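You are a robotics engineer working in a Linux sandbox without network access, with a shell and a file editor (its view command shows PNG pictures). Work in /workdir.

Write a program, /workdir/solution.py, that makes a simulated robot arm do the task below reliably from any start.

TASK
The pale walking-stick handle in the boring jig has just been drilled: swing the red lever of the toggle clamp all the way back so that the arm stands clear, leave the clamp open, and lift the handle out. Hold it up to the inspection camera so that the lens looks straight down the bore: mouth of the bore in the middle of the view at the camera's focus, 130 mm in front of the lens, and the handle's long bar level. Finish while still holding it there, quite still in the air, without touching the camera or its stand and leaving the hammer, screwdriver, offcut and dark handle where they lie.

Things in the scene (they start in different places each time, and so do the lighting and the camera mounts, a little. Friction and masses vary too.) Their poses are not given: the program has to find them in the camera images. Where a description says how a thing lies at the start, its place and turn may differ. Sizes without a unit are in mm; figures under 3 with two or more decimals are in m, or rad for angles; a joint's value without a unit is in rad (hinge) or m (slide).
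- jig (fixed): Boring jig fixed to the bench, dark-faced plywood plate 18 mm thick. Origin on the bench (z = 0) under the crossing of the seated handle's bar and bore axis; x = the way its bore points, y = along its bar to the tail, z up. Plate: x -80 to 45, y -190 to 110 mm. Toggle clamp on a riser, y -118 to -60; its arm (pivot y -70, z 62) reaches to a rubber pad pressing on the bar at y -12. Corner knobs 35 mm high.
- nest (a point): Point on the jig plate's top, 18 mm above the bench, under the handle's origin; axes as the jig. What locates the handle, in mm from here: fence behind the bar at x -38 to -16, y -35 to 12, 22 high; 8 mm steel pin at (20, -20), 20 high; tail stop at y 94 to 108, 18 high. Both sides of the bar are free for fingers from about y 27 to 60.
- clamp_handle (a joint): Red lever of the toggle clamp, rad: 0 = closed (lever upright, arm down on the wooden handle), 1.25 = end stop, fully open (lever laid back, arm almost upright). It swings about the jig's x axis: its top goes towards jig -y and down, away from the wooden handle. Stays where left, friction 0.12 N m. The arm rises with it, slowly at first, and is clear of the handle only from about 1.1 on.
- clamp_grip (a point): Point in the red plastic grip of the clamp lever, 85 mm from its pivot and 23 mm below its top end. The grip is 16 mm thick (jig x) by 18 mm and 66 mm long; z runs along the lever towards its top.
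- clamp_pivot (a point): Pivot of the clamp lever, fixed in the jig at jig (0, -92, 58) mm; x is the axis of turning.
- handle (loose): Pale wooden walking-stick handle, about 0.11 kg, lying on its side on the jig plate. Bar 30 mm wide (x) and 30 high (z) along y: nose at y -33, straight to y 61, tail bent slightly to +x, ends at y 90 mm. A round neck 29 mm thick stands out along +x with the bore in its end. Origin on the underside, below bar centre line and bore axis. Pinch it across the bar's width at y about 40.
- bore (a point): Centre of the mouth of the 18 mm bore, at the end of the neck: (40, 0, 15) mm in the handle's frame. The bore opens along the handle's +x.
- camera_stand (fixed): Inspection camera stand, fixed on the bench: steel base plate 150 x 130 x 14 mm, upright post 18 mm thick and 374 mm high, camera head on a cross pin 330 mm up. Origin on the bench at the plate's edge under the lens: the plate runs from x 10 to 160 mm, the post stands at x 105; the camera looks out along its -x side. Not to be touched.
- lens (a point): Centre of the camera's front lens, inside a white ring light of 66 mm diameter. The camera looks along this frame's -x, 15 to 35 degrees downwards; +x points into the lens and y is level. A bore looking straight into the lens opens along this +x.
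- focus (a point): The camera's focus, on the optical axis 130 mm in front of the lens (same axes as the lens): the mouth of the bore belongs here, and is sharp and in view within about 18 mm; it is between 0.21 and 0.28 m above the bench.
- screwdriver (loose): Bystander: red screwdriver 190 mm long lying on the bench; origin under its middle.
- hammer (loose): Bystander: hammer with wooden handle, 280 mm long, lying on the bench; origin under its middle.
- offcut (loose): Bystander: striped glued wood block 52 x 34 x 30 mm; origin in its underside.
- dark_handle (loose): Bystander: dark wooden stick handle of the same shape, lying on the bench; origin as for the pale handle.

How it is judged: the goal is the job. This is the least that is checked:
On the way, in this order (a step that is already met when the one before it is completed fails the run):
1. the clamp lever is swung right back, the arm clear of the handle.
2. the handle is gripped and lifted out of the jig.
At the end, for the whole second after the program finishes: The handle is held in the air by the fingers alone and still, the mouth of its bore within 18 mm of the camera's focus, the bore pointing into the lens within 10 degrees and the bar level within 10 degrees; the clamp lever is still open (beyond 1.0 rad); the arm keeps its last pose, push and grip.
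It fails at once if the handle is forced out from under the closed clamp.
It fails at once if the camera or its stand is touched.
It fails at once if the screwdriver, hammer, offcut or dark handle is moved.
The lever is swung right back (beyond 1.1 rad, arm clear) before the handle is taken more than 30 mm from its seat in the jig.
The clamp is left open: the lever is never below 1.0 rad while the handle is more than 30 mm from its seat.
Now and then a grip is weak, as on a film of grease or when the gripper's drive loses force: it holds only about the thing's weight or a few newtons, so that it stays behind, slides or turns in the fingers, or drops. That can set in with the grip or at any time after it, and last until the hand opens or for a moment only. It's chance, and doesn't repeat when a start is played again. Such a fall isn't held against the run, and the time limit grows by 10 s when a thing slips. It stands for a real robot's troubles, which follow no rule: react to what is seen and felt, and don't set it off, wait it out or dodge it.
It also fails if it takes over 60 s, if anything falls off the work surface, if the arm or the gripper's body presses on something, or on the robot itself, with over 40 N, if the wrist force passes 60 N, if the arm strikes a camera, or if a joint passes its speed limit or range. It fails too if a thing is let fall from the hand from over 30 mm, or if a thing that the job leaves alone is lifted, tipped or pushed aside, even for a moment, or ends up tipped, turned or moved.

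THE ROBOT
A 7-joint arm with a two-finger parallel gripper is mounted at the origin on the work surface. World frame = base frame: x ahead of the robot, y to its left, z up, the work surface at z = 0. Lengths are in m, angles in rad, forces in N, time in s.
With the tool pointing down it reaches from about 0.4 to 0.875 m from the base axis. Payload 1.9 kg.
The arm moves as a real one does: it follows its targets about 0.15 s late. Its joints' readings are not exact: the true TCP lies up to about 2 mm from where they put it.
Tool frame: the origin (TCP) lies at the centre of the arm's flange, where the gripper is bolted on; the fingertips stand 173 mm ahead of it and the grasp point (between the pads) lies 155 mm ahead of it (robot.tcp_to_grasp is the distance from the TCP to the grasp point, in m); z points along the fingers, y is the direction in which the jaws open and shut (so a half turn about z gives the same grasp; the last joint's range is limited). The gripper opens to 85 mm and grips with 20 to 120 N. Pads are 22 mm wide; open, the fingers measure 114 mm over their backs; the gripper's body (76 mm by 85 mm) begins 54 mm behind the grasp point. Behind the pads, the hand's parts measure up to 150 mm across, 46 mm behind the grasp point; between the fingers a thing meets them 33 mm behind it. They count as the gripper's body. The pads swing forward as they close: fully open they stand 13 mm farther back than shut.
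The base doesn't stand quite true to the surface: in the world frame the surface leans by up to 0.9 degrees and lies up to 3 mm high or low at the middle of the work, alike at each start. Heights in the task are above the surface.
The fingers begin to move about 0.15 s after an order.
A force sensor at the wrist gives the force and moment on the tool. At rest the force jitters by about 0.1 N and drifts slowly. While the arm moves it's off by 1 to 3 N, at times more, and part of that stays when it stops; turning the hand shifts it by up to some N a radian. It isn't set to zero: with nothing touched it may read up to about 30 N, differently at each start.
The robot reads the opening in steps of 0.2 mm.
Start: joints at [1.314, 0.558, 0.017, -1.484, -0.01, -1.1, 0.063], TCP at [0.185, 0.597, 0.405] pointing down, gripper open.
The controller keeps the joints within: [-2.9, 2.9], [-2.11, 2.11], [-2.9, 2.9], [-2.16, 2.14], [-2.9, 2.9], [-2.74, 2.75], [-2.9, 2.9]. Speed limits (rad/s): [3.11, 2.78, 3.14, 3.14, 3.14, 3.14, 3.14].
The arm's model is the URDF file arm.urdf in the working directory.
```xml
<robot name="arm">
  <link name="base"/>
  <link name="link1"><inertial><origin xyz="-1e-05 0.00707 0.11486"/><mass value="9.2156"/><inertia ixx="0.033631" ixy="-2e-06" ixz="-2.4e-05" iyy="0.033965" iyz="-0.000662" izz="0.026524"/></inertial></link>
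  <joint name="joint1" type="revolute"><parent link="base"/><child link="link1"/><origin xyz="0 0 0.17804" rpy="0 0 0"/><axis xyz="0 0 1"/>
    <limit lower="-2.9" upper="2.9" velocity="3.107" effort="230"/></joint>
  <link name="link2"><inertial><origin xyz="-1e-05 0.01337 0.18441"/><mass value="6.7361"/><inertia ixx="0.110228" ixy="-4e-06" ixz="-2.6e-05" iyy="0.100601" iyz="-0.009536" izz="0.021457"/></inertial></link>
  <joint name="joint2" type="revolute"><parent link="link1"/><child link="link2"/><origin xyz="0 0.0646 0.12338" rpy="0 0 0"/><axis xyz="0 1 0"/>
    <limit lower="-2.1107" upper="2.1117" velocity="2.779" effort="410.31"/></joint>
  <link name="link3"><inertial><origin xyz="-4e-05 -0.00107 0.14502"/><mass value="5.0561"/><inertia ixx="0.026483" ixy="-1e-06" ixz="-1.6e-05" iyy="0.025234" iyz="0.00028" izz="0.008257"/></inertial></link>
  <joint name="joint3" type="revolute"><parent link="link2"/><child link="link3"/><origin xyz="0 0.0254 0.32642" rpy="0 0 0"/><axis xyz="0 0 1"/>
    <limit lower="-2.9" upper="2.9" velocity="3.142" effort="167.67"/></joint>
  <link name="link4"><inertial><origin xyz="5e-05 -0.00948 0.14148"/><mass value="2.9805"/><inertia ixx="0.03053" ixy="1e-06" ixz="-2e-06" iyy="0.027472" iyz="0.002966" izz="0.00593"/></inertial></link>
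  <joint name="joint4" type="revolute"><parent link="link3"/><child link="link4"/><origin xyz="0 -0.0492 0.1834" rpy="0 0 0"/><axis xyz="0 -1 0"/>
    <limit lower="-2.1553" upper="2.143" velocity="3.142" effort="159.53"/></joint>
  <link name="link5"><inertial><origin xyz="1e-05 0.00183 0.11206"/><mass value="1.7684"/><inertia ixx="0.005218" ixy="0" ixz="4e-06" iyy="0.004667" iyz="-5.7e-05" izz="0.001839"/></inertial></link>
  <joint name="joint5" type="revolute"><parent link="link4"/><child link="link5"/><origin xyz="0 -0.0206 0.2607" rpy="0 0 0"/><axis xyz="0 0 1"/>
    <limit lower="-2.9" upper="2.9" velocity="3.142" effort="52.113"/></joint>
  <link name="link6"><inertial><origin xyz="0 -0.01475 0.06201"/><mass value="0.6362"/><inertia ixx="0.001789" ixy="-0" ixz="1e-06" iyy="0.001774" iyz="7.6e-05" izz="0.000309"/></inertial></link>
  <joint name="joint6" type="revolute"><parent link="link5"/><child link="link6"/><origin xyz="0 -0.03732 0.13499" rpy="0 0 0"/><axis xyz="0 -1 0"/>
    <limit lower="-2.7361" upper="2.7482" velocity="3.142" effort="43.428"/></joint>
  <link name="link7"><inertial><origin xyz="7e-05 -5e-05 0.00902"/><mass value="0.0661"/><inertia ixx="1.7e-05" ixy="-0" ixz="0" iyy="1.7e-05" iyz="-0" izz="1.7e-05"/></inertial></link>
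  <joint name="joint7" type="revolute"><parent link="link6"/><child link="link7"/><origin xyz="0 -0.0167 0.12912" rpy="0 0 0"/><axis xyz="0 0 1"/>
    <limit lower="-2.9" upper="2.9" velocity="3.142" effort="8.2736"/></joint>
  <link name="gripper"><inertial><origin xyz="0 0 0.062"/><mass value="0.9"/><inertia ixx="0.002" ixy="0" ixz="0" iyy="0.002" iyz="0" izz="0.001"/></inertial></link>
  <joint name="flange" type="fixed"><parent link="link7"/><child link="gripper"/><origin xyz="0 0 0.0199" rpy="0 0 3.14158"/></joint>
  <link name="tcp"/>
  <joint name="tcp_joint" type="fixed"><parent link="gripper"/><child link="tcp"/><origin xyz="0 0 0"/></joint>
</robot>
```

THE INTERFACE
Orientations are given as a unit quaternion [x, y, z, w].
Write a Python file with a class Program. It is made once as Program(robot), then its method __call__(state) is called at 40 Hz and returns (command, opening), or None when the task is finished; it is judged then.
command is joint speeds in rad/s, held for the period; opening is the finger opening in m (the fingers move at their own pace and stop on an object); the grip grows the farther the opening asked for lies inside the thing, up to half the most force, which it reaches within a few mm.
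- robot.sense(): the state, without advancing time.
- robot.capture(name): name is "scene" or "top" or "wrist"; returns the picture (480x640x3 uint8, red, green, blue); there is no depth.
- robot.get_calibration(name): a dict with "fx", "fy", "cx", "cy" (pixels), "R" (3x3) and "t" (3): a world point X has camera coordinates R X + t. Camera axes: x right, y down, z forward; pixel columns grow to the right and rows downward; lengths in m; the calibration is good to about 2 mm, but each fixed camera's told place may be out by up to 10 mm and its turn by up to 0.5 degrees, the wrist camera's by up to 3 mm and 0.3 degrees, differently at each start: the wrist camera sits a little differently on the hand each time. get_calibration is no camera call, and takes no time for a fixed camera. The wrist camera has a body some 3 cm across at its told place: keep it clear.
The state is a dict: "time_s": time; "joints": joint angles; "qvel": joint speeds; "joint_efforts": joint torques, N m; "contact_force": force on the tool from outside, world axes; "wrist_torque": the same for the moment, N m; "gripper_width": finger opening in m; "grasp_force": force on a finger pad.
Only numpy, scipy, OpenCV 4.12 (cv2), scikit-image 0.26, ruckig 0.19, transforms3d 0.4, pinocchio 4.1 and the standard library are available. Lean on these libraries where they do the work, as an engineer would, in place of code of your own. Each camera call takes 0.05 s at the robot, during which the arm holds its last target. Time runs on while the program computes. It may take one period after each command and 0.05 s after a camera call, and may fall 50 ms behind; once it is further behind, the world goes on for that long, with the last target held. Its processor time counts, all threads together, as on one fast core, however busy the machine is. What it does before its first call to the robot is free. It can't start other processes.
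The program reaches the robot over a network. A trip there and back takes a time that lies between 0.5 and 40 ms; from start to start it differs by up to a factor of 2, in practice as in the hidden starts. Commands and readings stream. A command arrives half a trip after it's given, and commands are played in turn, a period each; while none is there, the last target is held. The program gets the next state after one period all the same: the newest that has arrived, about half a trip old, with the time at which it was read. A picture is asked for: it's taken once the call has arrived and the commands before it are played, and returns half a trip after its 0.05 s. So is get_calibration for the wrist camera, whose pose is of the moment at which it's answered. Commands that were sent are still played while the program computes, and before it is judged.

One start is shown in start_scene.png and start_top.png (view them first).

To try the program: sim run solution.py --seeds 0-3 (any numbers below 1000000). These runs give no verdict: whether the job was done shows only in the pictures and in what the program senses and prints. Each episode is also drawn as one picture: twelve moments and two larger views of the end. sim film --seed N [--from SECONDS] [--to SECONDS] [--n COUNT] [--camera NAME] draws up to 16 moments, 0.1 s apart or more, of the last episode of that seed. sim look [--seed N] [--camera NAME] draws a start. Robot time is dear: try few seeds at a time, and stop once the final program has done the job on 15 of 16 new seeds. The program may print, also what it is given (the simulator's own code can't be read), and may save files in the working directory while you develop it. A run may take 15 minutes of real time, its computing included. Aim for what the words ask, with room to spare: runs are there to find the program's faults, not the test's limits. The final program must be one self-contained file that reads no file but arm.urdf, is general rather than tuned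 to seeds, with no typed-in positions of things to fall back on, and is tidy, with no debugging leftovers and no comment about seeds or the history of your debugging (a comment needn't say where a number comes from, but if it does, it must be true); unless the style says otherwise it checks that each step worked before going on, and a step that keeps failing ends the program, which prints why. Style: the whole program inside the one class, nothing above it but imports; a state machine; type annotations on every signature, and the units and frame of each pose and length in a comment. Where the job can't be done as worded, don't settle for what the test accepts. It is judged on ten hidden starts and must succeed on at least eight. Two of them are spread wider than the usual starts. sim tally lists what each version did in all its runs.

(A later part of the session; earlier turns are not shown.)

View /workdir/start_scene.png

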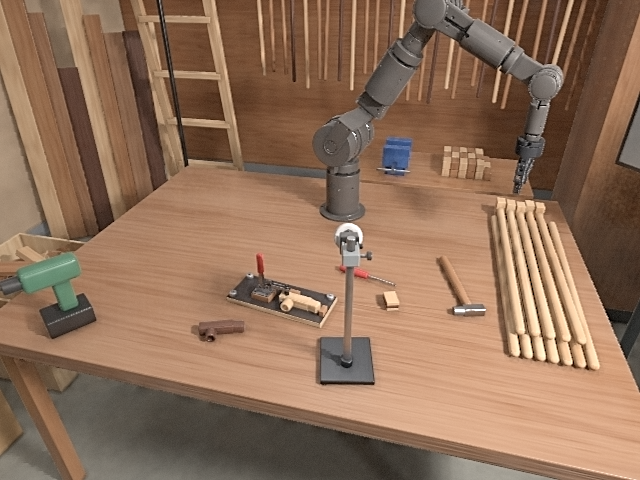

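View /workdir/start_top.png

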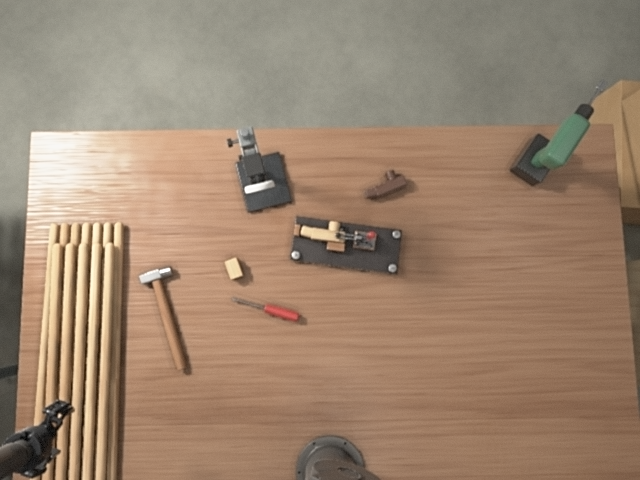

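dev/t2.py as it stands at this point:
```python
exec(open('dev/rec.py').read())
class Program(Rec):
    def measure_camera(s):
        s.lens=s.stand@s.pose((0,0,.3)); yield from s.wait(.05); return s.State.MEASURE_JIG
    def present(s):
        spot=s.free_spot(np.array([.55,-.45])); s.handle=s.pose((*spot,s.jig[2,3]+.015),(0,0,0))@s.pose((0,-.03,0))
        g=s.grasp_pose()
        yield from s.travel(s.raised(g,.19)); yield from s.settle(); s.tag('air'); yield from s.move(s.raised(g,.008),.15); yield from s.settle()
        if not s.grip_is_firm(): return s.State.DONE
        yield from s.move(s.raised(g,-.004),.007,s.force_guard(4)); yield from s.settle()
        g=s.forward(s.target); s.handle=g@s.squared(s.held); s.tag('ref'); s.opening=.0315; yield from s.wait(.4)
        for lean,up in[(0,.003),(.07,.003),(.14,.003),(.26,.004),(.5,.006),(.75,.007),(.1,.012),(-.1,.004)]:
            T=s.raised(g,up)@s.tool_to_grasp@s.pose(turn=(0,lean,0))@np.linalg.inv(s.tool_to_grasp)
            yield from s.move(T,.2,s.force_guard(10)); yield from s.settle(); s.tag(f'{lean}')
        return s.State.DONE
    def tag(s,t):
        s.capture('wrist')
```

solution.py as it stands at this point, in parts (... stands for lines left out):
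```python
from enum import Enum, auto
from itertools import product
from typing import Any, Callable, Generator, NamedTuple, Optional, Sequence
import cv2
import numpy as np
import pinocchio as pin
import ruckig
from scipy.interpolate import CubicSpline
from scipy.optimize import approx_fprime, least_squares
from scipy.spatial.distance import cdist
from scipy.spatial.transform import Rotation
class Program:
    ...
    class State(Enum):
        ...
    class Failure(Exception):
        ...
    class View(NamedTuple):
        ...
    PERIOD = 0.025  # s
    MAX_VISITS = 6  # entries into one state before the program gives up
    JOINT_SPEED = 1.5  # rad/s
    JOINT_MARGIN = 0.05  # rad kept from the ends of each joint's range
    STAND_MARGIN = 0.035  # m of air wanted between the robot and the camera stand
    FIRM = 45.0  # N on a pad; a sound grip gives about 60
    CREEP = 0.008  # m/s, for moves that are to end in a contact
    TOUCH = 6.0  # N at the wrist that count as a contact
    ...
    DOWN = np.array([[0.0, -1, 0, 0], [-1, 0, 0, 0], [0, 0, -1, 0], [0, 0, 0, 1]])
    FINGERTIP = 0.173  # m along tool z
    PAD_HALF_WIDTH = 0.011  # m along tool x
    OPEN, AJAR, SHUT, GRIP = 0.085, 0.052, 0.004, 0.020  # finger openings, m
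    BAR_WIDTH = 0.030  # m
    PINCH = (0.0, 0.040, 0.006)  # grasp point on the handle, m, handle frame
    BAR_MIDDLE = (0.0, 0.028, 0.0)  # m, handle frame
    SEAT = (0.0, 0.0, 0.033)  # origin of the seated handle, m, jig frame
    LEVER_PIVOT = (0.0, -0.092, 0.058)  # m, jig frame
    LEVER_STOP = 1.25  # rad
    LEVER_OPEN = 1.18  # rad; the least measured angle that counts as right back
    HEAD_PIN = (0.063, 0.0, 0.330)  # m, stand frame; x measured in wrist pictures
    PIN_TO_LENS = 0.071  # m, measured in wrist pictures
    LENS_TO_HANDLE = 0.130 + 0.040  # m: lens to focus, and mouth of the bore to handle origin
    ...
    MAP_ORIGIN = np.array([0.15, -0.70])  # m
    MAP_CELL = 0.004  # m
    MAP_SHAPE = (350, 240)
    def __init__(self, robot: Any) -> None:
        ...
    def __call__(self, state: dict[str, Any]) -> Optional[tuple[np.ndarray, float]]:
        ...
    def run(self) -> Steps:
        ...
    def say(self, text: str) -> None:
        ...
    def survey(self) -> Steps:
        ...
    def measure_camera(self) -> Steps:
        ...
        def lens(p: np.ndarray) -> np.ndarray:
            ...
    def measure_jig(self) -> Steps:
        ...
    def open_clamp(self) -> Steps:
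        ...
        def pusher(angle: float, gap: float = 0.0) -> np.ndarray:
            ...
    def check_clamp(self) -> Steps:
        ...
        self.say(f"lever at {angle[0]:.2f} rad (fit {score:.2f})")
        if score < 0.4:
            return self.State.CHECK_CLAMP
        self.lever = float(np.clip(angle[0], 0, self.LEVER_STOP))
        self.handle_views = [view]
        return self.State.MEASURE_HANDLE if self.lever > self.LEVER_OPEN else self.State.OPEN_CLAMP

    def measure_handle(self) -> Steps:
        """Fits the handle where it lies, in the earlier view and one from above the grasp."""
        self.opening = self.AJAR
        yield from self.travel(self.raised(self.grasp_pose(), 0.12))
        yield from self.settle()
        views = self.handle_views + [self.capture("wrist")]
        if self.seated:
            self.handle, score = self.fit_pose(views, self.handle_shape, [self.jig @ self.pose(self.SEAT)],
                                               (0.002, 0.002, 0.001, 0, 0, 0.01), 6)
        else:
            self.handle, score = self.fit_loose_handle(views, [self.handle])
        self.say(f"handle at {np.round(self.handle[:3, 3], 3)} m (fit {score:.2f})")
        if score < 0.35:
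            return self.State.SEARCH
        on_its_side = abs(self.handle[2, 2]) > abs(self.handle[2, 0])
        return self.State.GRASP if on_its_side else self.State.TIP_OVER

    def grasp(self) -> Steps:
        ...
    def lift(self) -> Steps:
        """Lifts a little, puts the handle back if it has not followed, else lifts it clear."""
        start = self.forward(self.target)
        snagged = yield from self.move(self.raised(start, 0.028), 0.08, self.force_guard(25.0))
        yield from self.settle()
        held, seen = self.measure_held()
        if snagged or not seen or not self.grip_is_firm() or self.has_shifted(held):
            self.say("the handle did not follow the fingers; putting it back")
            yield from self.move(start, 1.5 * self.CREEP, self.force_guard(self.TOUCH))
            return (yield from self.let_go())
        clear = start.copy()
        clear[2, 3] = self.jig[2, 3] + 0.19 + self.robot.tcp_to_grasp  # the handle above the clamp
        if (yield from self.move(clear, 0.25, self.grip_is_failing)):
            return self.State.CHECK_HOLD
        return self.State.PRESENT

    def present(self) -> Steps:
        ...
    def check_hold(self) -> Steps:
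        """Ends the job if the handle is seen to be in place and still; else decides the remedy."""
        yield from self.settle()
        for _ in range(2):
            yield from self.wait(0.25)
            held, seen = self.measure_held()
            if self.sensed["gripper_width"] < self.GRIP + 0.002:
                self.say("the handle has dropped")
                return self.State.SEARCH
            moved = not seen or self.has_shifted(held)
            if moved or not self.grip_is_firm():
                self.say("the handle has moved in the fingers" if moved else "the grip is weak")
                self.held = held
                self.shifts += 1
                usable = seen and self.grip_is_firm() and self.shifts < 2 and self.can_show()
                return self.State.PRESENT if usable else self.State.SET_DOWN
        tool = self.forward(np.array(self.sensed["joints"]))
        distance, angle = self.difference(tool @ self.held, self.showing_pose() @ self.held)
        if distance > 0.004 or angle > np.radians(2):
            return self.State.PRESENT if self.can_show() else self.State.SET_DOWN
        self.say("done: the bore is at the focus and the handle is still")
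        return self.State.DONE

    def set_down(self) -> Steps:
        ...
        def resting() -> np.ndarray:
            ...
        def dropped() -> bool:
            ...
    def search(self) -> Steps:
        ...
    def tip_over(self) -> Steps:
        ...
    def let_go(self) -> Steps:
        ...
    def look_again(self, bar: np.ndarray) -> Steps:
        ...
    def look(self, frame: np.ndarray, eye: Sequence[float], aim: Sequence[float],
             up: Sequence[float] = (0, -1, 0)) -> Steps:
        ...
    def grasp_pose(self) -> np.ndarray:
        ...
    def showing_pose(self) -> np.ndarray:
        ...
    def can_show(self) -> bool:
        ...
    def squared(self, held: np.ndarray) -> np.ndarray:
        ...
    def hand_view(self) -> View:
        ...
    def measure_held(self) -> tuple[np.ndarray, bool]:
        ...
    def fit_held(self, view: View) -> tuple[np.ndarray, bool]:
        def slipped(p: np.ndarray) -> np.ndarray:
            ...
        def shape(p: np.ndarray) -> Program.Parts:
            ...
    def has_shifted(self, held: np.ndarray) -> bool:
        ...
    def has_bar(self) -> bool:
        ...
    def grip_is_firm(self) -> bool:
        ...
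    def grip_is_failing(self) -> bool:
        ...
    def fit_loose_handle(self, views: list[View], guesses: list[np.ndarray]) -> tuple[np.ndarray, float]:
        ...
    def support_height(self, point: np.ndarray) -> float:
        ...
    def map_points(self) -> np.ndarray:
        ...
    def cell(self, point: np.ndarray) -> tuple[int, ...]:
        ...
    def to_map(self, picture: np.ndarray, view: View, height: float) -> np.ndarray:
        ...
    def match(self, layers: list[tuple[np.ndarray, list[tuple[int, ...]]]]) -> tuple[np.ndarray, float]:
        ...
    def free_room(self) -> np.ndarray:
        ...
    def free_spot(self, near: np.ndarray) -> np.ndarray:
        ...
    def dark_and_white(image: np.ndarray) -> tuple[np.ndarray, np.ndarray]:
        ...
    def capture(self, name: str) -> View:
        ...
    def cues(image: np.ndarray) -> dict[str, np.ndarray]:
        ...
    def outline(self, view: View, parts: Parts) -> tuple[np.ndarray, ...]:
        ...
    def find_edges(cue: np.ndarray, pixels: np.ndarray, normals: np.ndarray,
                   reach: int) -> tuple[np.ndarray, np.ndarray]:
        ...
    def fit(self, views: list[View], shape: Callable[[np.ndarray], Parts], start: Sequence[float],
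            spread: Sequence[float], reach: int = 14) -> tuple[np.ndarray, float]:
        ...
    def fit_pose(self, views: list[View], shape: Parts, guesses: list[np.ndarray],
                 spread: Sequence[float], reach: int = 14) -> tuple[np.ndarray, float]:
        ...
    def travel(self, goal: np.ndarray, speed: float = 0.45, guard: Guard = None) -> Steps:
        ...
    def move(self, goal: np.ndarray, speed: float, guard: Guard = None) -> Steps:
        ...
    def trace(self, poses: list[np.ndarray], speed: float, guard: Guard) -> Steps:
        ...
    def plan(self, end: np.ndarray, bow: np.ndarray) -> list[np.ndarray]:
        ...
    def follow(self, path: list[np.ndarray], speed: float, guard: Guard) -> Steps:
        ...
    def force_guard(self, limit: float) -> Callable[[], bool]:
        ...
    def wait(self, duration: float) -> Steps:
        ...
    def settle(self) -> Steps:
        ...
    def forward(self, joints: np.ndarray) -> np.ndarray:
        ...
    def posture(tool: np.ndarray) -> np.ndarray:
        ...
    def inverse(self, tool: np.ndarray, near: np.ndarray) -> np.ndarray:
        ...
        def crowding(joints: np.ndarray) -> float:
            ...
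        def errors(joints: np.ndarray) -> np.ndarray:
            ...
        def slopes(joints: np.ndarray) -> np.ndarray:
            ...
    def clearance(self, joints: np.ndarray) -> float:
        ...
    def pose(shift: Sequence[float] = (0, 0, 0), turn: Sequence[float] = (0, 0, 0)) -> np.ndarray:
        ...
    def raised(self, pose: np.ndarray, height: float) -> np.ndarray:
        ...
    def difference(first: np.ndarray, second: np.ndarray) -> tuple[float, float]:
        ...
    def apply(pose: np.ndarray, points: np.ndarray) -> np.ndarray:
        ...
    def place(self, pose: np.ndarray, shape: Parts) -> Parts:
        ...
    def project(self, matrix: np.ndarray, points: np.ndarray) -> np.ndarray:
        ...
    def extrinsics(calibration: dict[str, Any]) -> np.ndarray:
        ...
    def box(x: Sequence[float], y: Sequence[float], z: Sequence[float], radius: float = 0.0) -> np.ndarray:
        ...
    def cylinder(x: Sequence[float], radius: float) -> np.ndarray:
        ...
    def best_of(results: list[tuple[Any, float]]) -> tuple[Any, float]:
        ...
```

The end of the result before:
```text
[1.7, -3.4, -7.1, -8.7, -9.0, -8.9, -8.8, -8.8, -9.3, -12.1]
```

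```bash
cd /workdir; sim run dev/t2.py --seeds 3,9; cat > dev/ih.py <<'E'
exec(open('dev/off.py').read())
out=[]
for d in sys.argv[1:]:
    S=shots(d)
    for i,s in enumerate(S):
        if s['by'] not in('tag','hand_view','measure_held'): continue
        P.mount=s['mount'];v=view(s,1);v=v._replace(rows=P.project(v.matrix,np.array([-0.035,0,0.15]))[1])
        if S[i-1]['by']=='measure_handle':
            P.held,sc=P.fit_pose([v],P.handle_shape[:2],[s['held']],(0.002,0.003,0.002,0.004,0.01,0.01),10);print(d,'ref',1e3*P.held[:3,3],sc);continue
        tr=P.held
        if s['by']=='tag' and S[i-1]['by']=='tag': tr=np.linalg.inv(P.forward(s['q']))@s['handle']
        h,seen=P.fit_held(v);a,sa,b,sb=P.debug
        print(f"true {np.degrees(np.arcsin(-tr[2,1])):5.1f} {1e3*tr[[0,2],3]}  got {np.degrees(np.arcsin(-h[2,1])):5.1f} {1e3*h[[0,2],3]}  same {sa:.2f} other {sb:.2f}",b*[1e3,1e3,57.3])
        out.append(draw(v,P.place(h,P.handle_shape[:2]),1,(200,80,440,420)))
mont(out,8)
E
python dev/ih.py runs/19498* $(ls -d runs/* | tail -2)
```

View /workdir/m1.png

```text
seed 3: stopped at 60.00 s: out of time (60.0 s, 2.61 s of it while the program computed)
  peaks (forces smoothed over 0.04 s; joint_speed as a share of its limit): {'wrist_N': 22.31, 'joint_speed': 0.4}
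  printed:
    runs/19762_431.72
      4.3 s  jig at [ 0.541 -0.22   0.001] m (fit 0.82)
     12.1 s  lever at 1.23 rad (fit 1.00)
     13.5 s  handle at [ 0.542 -0.22   0.035] m (fit 0.98)
     18.2 s     held [ 40.5   0.9 160.1] tilt -0.0 seen True d 0.0 0.0 w 0.0290 f 59.7
     18.2 s  the handle did not follow the fingers; putting it back
     22.8 s  handle at [ 0.542 -0.22   0.036] m (fit 0.98)
     28.9 s     held [ 40.    1.  161.7] tilt 0.0 seen True d 0.1 0.0 w 0.0290 f 59.5
     28.9 s  the handle did not follow the fingers; putting it back
     33.6 s  handle at [ 0.542 -0.22   0.037] m (fit 0.99)
     39.8 s     held [ 40.    1.1 161.9] tilt 0.0 seen True d 0.1 0.0 w 0.0290 f 59.5
     39.8 s  the handle did not follow the fingers; putting it back
     44.4 s  handle at [ 0.542 -0.22   0.036] m (fit 0.97)
     50.7 s     held [ 39.7   1.  161.7] tilt 0.0 seen True d 0.0 0.1 w 0.0290 f 60.0
     50.7 s  the handle did not follow the fingers; putting it back
     56.4 s  handle at [ 0.541 -0.22   0.036] m (fit 0.98)
seed 9: ran (35.84 s, 1.28 s of it while the program computed)
  peaks (forces smoothed over 0.04 s; joint_speed as a share of its limit): {'wrist_N': 19.85, 'joint_speed': 0.45}
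  printed:
    runs/19763_431.76
      4.4 s  jig at [ 0.522 -0.263  0.   ] m (fit 0.59)
     12.9 s  lever at 1.35 rad (fit 0.62)
     14.3 s  handle at [ 0.523 -0.264  0.034] m (fit 0.59)
     19.2 s     held [ 37.5   1.2 160.3] tilt -0.1 seen True d 0.2 0.1 w 0.0290 f 59.7
seed 3 drawn, picture: /workdir/pics/film_19_3.png
seed 9 drawn, picture: /workdir/pics/film_19_9.png
2 run
runs/19498_416.35 ref [ 42.12   1.51 160.52] 0.9618729948997498
true  -0.0 [ 42.12 160.52]  got  -0.0 [ 42.12 160.62]  same 0.93 other 0.94 [-0.11  0.4  -0.23]
true  -0.0 [ 42.12 160.52]  got   0.1 [ 41.99 160.97]  same 0.84 other 0.91 [-0.19  0.68  0.5 ]
true  -0.0 [ 42.12 160.52]  got   0.1 [ 41.97 161.01]  same 0.88 other 0.90 [-0.2   0.69  0.47]
true  -0.0 [ 42.12 160.52]  got   0.1 [ 41.95 160.92]  same 0.91 other 0.93 [-0.13  0.46  0.68]
runs/19498_416.35 ref [ 41.91   2.02 160.42] 0.9051699042320251
true   0.1 [ 41.91 160.42]  got   0.1 [ 42.11 160.5 ]  same 0.79 other 0.80 [ 0.33 -0.54  2.91]
runs/19498_416.35 ref [ 41.68   1.92 157.87] 0.8785572052001953
true  -0.1 [ 41.68 157.87]  got  -0.1 [ 41.73 157.79]  same 0.82 other 0.83 [-0.02  0.23 -0.77]
true  -0.1 [ 41.68 157.87]  got  -0.2 [ 41.7  157.72]  same 0.92 other 0.88 [-0.08  0.33 -1.08]
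true  -0.1 [ 41.68 157.87]  got  -0.2 [ 41.69 157.73]  same 0.87 other 0.88 [-0.09  0.47 -1.14]
runs/19762_431.72 ref [ 40.52   0.94 160.04] 0.9075514674186707
true   0.0 [ 40.52 160.04]  got   0.0 [ 40.52 160.06]  same 0.92 other 0.95 [ 0.01 -0.01  0.35]
runs/19762_431.72 ref [ 40.04   1.02 161.67] 0.9058250188827515
true  -0.0 [ 40.04 161.67]  got  -0.0 [ 40.01 161.74]  same 0.90 other 0.94 [-0.25  1.3  -1.32]
runs/19762_431.72 ref [ 40.02   1.06 161.79] 0.9258124828338623
true  -0.0 [ 40.02 161.79]  got  -0.0 [ 39.98 161.88]  same 0.94 other 0.94 [ 0.03 -0.07  0.48]
runs/19762_431.72 ref [ 39.73   1.03 161.71] 0.9233835339546204
true   0.0 [ 39.73 161.71]  got  -0.0 [ 39.75 161.69]  same 0.93 other 0.92 [-0.08  0.39 -0.41]
runs/19763_431.76 ref [ 37.46   1.2  160.04] 0.45390909910202026
true   0.0 [ 37.46 160.04]  got   0.1 [ 37.49 160.28]  same 0.46 other 0.48 [-3.17  0.79 -0.69]
true   0.0 [ 37.46 160.04]  got   0.2 [ 37.44 160.62]  same 0.48 other 0.51 [-1.36 -1.29  4.62]
true   0.1 [ 37.13 159.73]  got   0.1 [ 37.61 160.43]  same 0.48 other 0.50 [-2.15 -0.73  1.93]
true   0.1 [ 37.33 163.28]  got   4.3 [ 33.83 166.04]  same 0.27 other 0.55 [-3.13  3.23  4.27]
true   4.1 [ 36.07 167.05]  got   5.3 [ 29.69 168.1 ]  same 0.29 other 0.52 [-7.12  4.62  5.31]
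true   8.1 [ 35.47 169.24]  got   6.1 [ 35.59 169.15]  same 0.29 other 0.54 [-1.11  5.21  6.03]
true  15.0 [ 33.07 174.14]  got  16.5 [ 34.15 174.78]  same 0.32 other 0.54 [-0.27  4.37 16.42]
true  28.8 [ 25.93 183.73]  got  26.4 [ 28.61 188.59]  same 0.27 other 0.56 [-2.57 12.45 26.4 ]
true  43.0 [ 18.5  189.26]  got  54.1 [ 11.37 184.87]  same 0.34 other 0.61 [-6.31 -3.28 54.03]
true   5.8 [ 35.64 176.45]  got  -7.7 [ 31.7  165.97]  same 0.25 other 0.49 [-6.14 11.03 -7.76]
true  -5.6 [ 37.73 162.26]  got -13.4 [ 30.19 157.38]  same 0.37 other 0.49 [ -7.49   6.2  -13.44]
```

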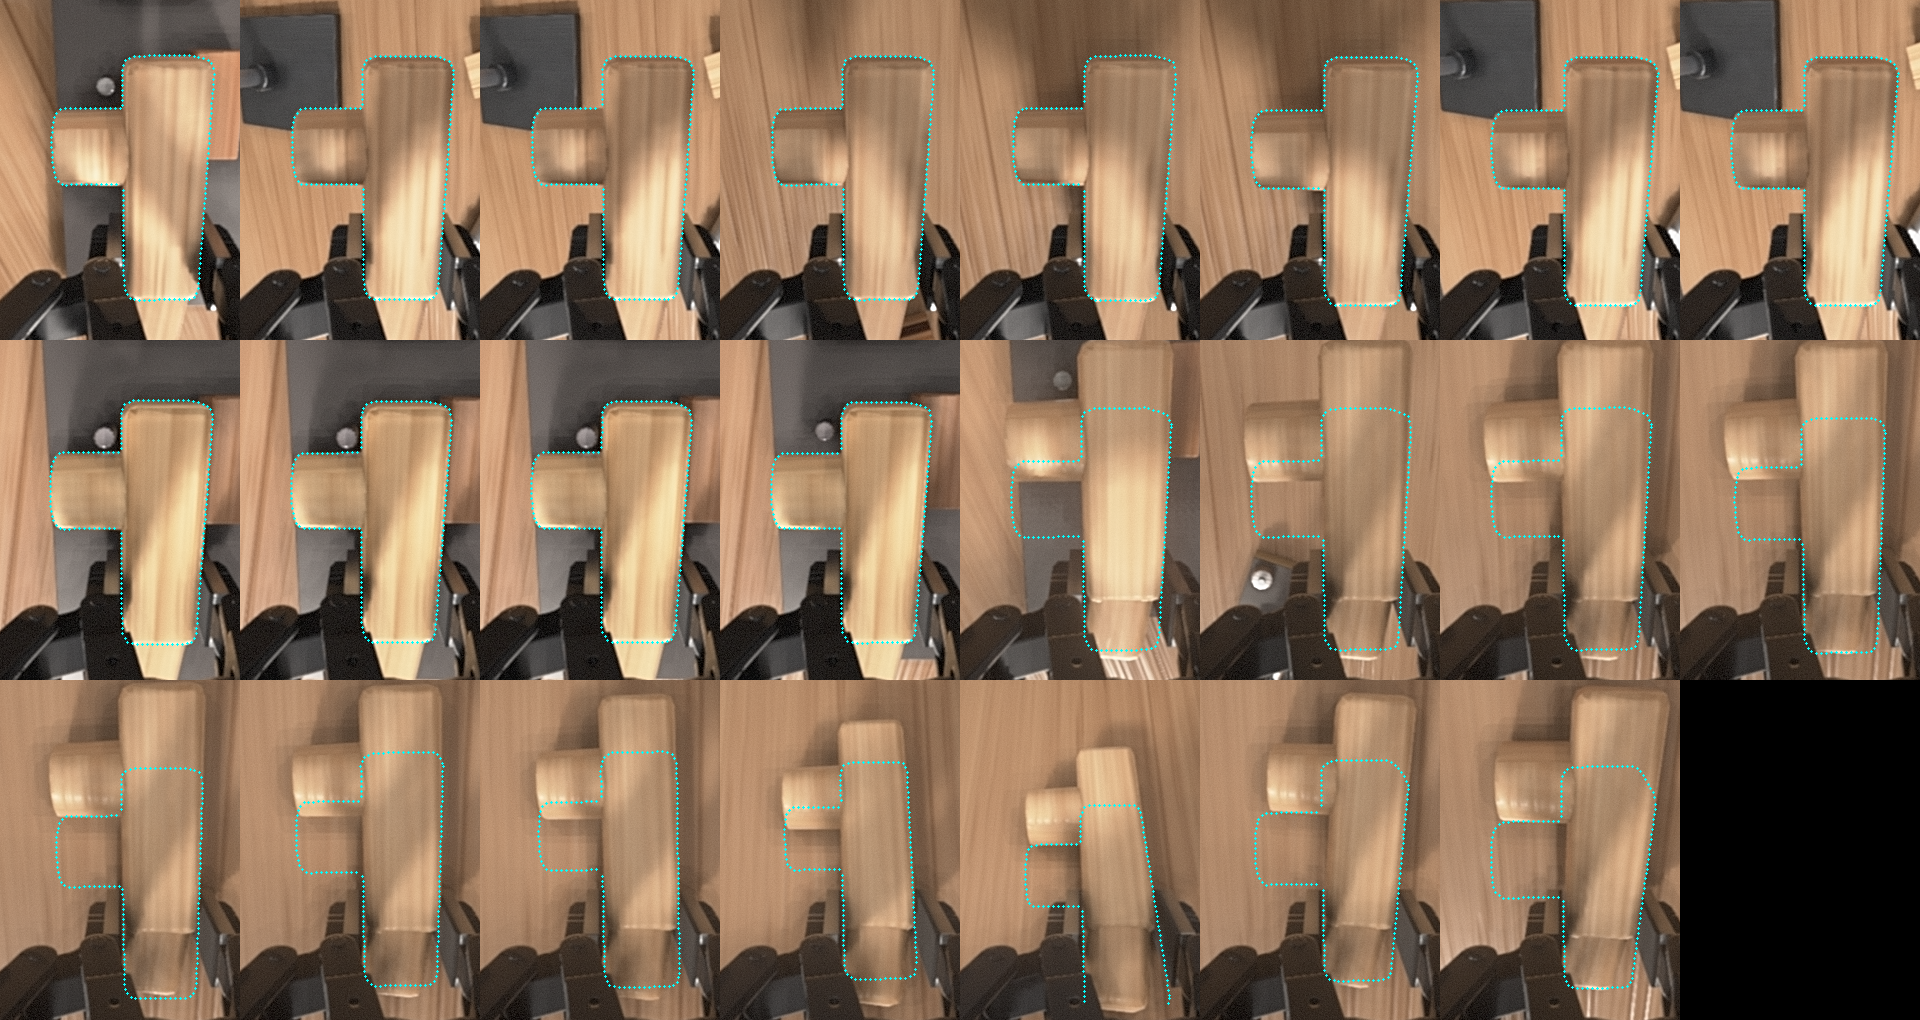

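```bash
cd /workdir; python - <<'E'
exec(open('dev/off.py').read())
L=log('runs/19762_431.72');S=shots('runs/19762_431.72');J=np.linalg.inv(S[4]['jig']);f0=L[520]['contact_force']
for l in L[::2]:
    if 15.5<l['time_s']<18.3: print(round(l['time_s'],2),1e3*(J@P.forward(l['joints'])@[0,0,.173,1])[:3],1e3*(J@P.forward(l['qc'])@[0,0,.173,1])[:3],round(l['op']*1e3,1),l['gripper_width'],round(l['grasp_force'],1),J[:3,:3]@(l['contact_force']-f0))
S=shots('runs/19763_431.76');print(S[2]['jig'][:3,3]*1e3)
mont([draw(view(S[0]),P.place(S[2]['jig'],P.jig_shape)),draw(view(S[2]),P.place(S[2]['jig'],P.jig_shape)),draw(view(S[2]),P.place(S[3]['jig'],P.jig_shape)),draw(view(S[3]),P.place(S[4]['jig'],P.jig_shape))],2)
E
```

View /workdir/m1.png

```text
15.54 [ 0.26 39.26 26.53] [-0.18 39.69 21.3 ] 52.0 0.051959 0.0 [ 0.67 -0.39  0.68]
15.59 [ 0.24 39.4  24.71] [-0.18 39.69 21.26] 52.0 0.051959 0.0 [-0.07 -0.08  0.18]
15.64 [ 0.14 39.49 23.28] [-0.18 39.69 21.26] 52.0 0.051959 0.0 [0.85 0.01 1.19]
15.69 [ 0.05 39.53 22.38] [-0.18 39.69 21.26] 52.0 0.051959 0.0 [ 0.62 -0.22  0.75]
15.74 [ 0.08 39.51 22.  ] [-0.18 39.69 21.26] 52.0 0.051959 0.0 [ 0.65 -0.18  0.71]
15.79 [ 0.2  39.46 21.97] [-0.18 39.69 21.26] 52.0 0.051959 0.0 [ 0.65 -0.16  0.88]
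15.84 [ 0.26 39.42 21.97] [-0.18 39.69 21.26] 31.0 0.051959 0.0 [ 0.4  -0.25  0.88]
15.89 [ 0.3  39.4  21.96] [-0.18 39.69 21.26] 31.0 0.051959 0.0 [ 0.48 -0.34  0.99]
15.94 [ 0.32 39.4  21.97] [-0.18 39.69 21.26] 31.0 0.051959 0.0 [ 0.45 -0.26  0.9 ]
15.99 [ 0.33 39.39 21.97] [-0.18 39.69 21.26] 31.0 0.049506 0.0 [ 0.45 -0.27  0.79]
16.04 [ 0.33 39.39 21.97] [-0.18 39.69 21.26] 31.0 0.04237 0.0 [ 0.3  -0.34  0.99]
16.09 [ 0.33 39.39 21.97] [-0.18 39.69 21.26] 31.0 0.035011 0.0 [ 0.32 -0.25  0.84]
16.14 [ 0.33 39.39 21.97] [-0.18 39.69 21.26] 30.8 0.03122 0.0 [ 0.26 -0.27  1.11]
16.19 [ 0.33 39.39 21.97] [-0.18 39.69 21.26] 30.6 0.030997 0.0 [ 0.4  -0.26  1.05]
16.24 [ 0.33 39.39 21.97] [-0.18 39.69 21.26] 30.4 0.030997 0.0 [ 0.59 -0.23  0.93]
16.29 [ 0.33 39.39 21.97] [-0.18 39.69 21.26] 30.2 0.030997 0.0 [ 0.37 -0.29  1.06]
16.34 [ 0.34 39.39 21.97] [-0.18 39.69 21.26] 30.0 0.030774 0.1 [ 0.66 -0.27  1.01]
16.39 [ 0.34 39.39 21.97] [-0.18 39.69 21.26] 29.8 0.030551 0.1 [ 0.49 -0.26  1.33]
16.44 [ 0.34 39.39 21.97] [-0.18 39.69 21.26] 29.6 0.030328 0.1 [ 0.67 -0.09  1.2 ]
16.49 [ 0.34 39.39 21.98] [-0.18 39.69 21.26] 29.4 0.030105 1.2 [ 0.57 -0.1   1.81]
16.54 [ 0.35 39.39 21.99] [-0.18 39.69 21.26] 29.3 0.030105 4.8 [0.22 0.32 4.15]
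16.59 [ 0.35 39.38 22.01] [-0.18 39.69 21.44] 29.3 0.029882 9.2 [-0.1   0.94  6.43]
16.64 [ 0.36 39.38 22.03] [-0.18 39.69 21.96] 29.3 0.029882 14.0 [-0.4   1.44  8.55]
16.69 [ 0.36 39.38 22.04] [-0.18 39.69 22.62] 29.3 0.029659 19.4 [-0.68  1.66 10.28]
16.74 [ 0.36 39.38 22.04] [-0.18 39.69 23.11] 29.3 0.029659 19.5 [-0.61  1.77 11.02]
16.79 [ 0.36 39.38 22.04] [-0.18 39.69 23.25] 29.3 0.029659 19.5 [-0.68  1.83 10.85]
16.84 [ 0.36 39.38 22.04] [-0.18 39.69 23.26] 20.0 0.029659 19.5 [-0.6   1.85 10.82]
16.89 [ 0.36 39.38 22.04] [-0.18 39.69 23.26] 20.0 0.029659 19.5 [-0.82  1.87 10.75]
16.94 [ 0.36 39.38 22.04] [-0.18 39.69 23.26] 20.0 0.029659 19.5 [-0.75  2.02 10.82]
16.99 [ 0.36 39.38 22.04] [-0.18 39.69 23.26] 20.0 0.029659 19.5 [-0.63  1.8  10.81]
17.04 [ 0.44 39.32 22.15] [-0.18 39.69 23.26] 20.0 0.02899 59.8 [ 0.01  1.74 19.7 ]
17.09 [ 0.44 39.32 22.14] [-0.18 39.69 23.26] 20.0 0.02899 60.0 [-0.11  2.14 22.42]
17.14 [ 0.44 39.32 22.14] [-0.18 39.69 23.26] 20.0 0.02899 60.0 [-0.08  2.15 21.32]
17.19 [ 0.44 39.32 22.14] [-0.18 39.69 23.26] 20.0 0.02899 60.0 [-0.01  2.05 21.78]
17.29 [ 0.44 39.32 22.14] [-0.18 39.69 23.36] 20.0 0.02899 60.0 [-0.06  2.01 21.6 ]
17.34 [ 0.44 39.32 22.14] [-0.18 39.69 23.73] 20.0 0.02899 60.0 [-0.02  2.08 21.71]
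17.39 [ 0.44 39.32 22.14] [-0.18 39.69 24.54] 20.0 0.02899 60.0 [-0.11  2.04 21.65]
17.44 [ 0.44 39.32 22.14] [-0.18 39.69 25.94] 20.0 0.02899 60.0 [-0.15  2.07 21.8 ]
17.49 [ 0.44 39.32 22.17] [-0.18 39.69 27.94] 20.0 0.02899 59.0 [ 0.18  1.07 13.81]
17.54 [ 0.44 39.34 22.32] [-0.18 39.69 30.49] 20.0 0.02899 59.2 [ 0.33 -0.32 -0.83]
17.59 [-0.16 39.66 22.93] [-0.18 39.69 33.44] 20.0 0.02899 59.2 [ 0.2   0.18 -1.13]
17.64 [-0.64 40.02 24.46] [-0.18 39.69 36.61] 20.0 0.02899 59.3 [ 3.73 -0.46 -1.41]
17.69 [-0.65 40.08 26.98] [-0.18 39.69 39.81] 20.0 0.02899 59.3 [ 5.8  -0.84 -1.02]
17.74 [-0.67 40.2  30.26] [-0.11 39.67 32.31] 20.0 0.02899 59.3 [ 7.65 -0.85 -1.86]
17.79 [-0.64 40.25 33.81] [-0.18 39.69 23.26] 20.0 0.02899 59.4 [ 6.35  0.64 -0.87]
17.84 [-0.41 40.03 35.48] [-0.18 39.69 23.26] 20.0 0.02899 59.7 [ 0.88 -0.54  1.39]
17.89 [-0.44 40.03 34.26] [-0.18 39.69 23.26] 20.0 0.02899 59.7 [-1.16  0.56  0.51]
17.94 [ 0.18 39.69 31.56] [-0.18 39.69 23.26] 20.0 0.02899 59.7 [ 0.52  0.04 -0.1 ]
17.99 [ 0.16 39.63 28.64] [-0.18 39.69 23.26] 20.0 0.02899 59.7 [ 0.77 -0.22 -0.93]
18.04 [-0.16 39.74 26.39] [-0.18 39.69 23.26] 20.0 0.02899 59.7 [-0.44 -0.68 -0.64]
18.09 [-0.31 39.79 25.06] [-0.18 39.69 23.26] 20.0 0.02899 59.7 [-0.54  0.02 -0.56]
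18.14 [-0.27 39.76 24.49] [-0.18 39.69 23.26] 20.0 0.02899 59.7 [ 0.13 -0.84 -0.66]
18.19 [-0.14 39.69 24.37] [-0.18 39.69 23.26] 20.0 0.02899 59.7 [ 0.44 -0.79 -0.45]
[ 526. -276.    0.]
```

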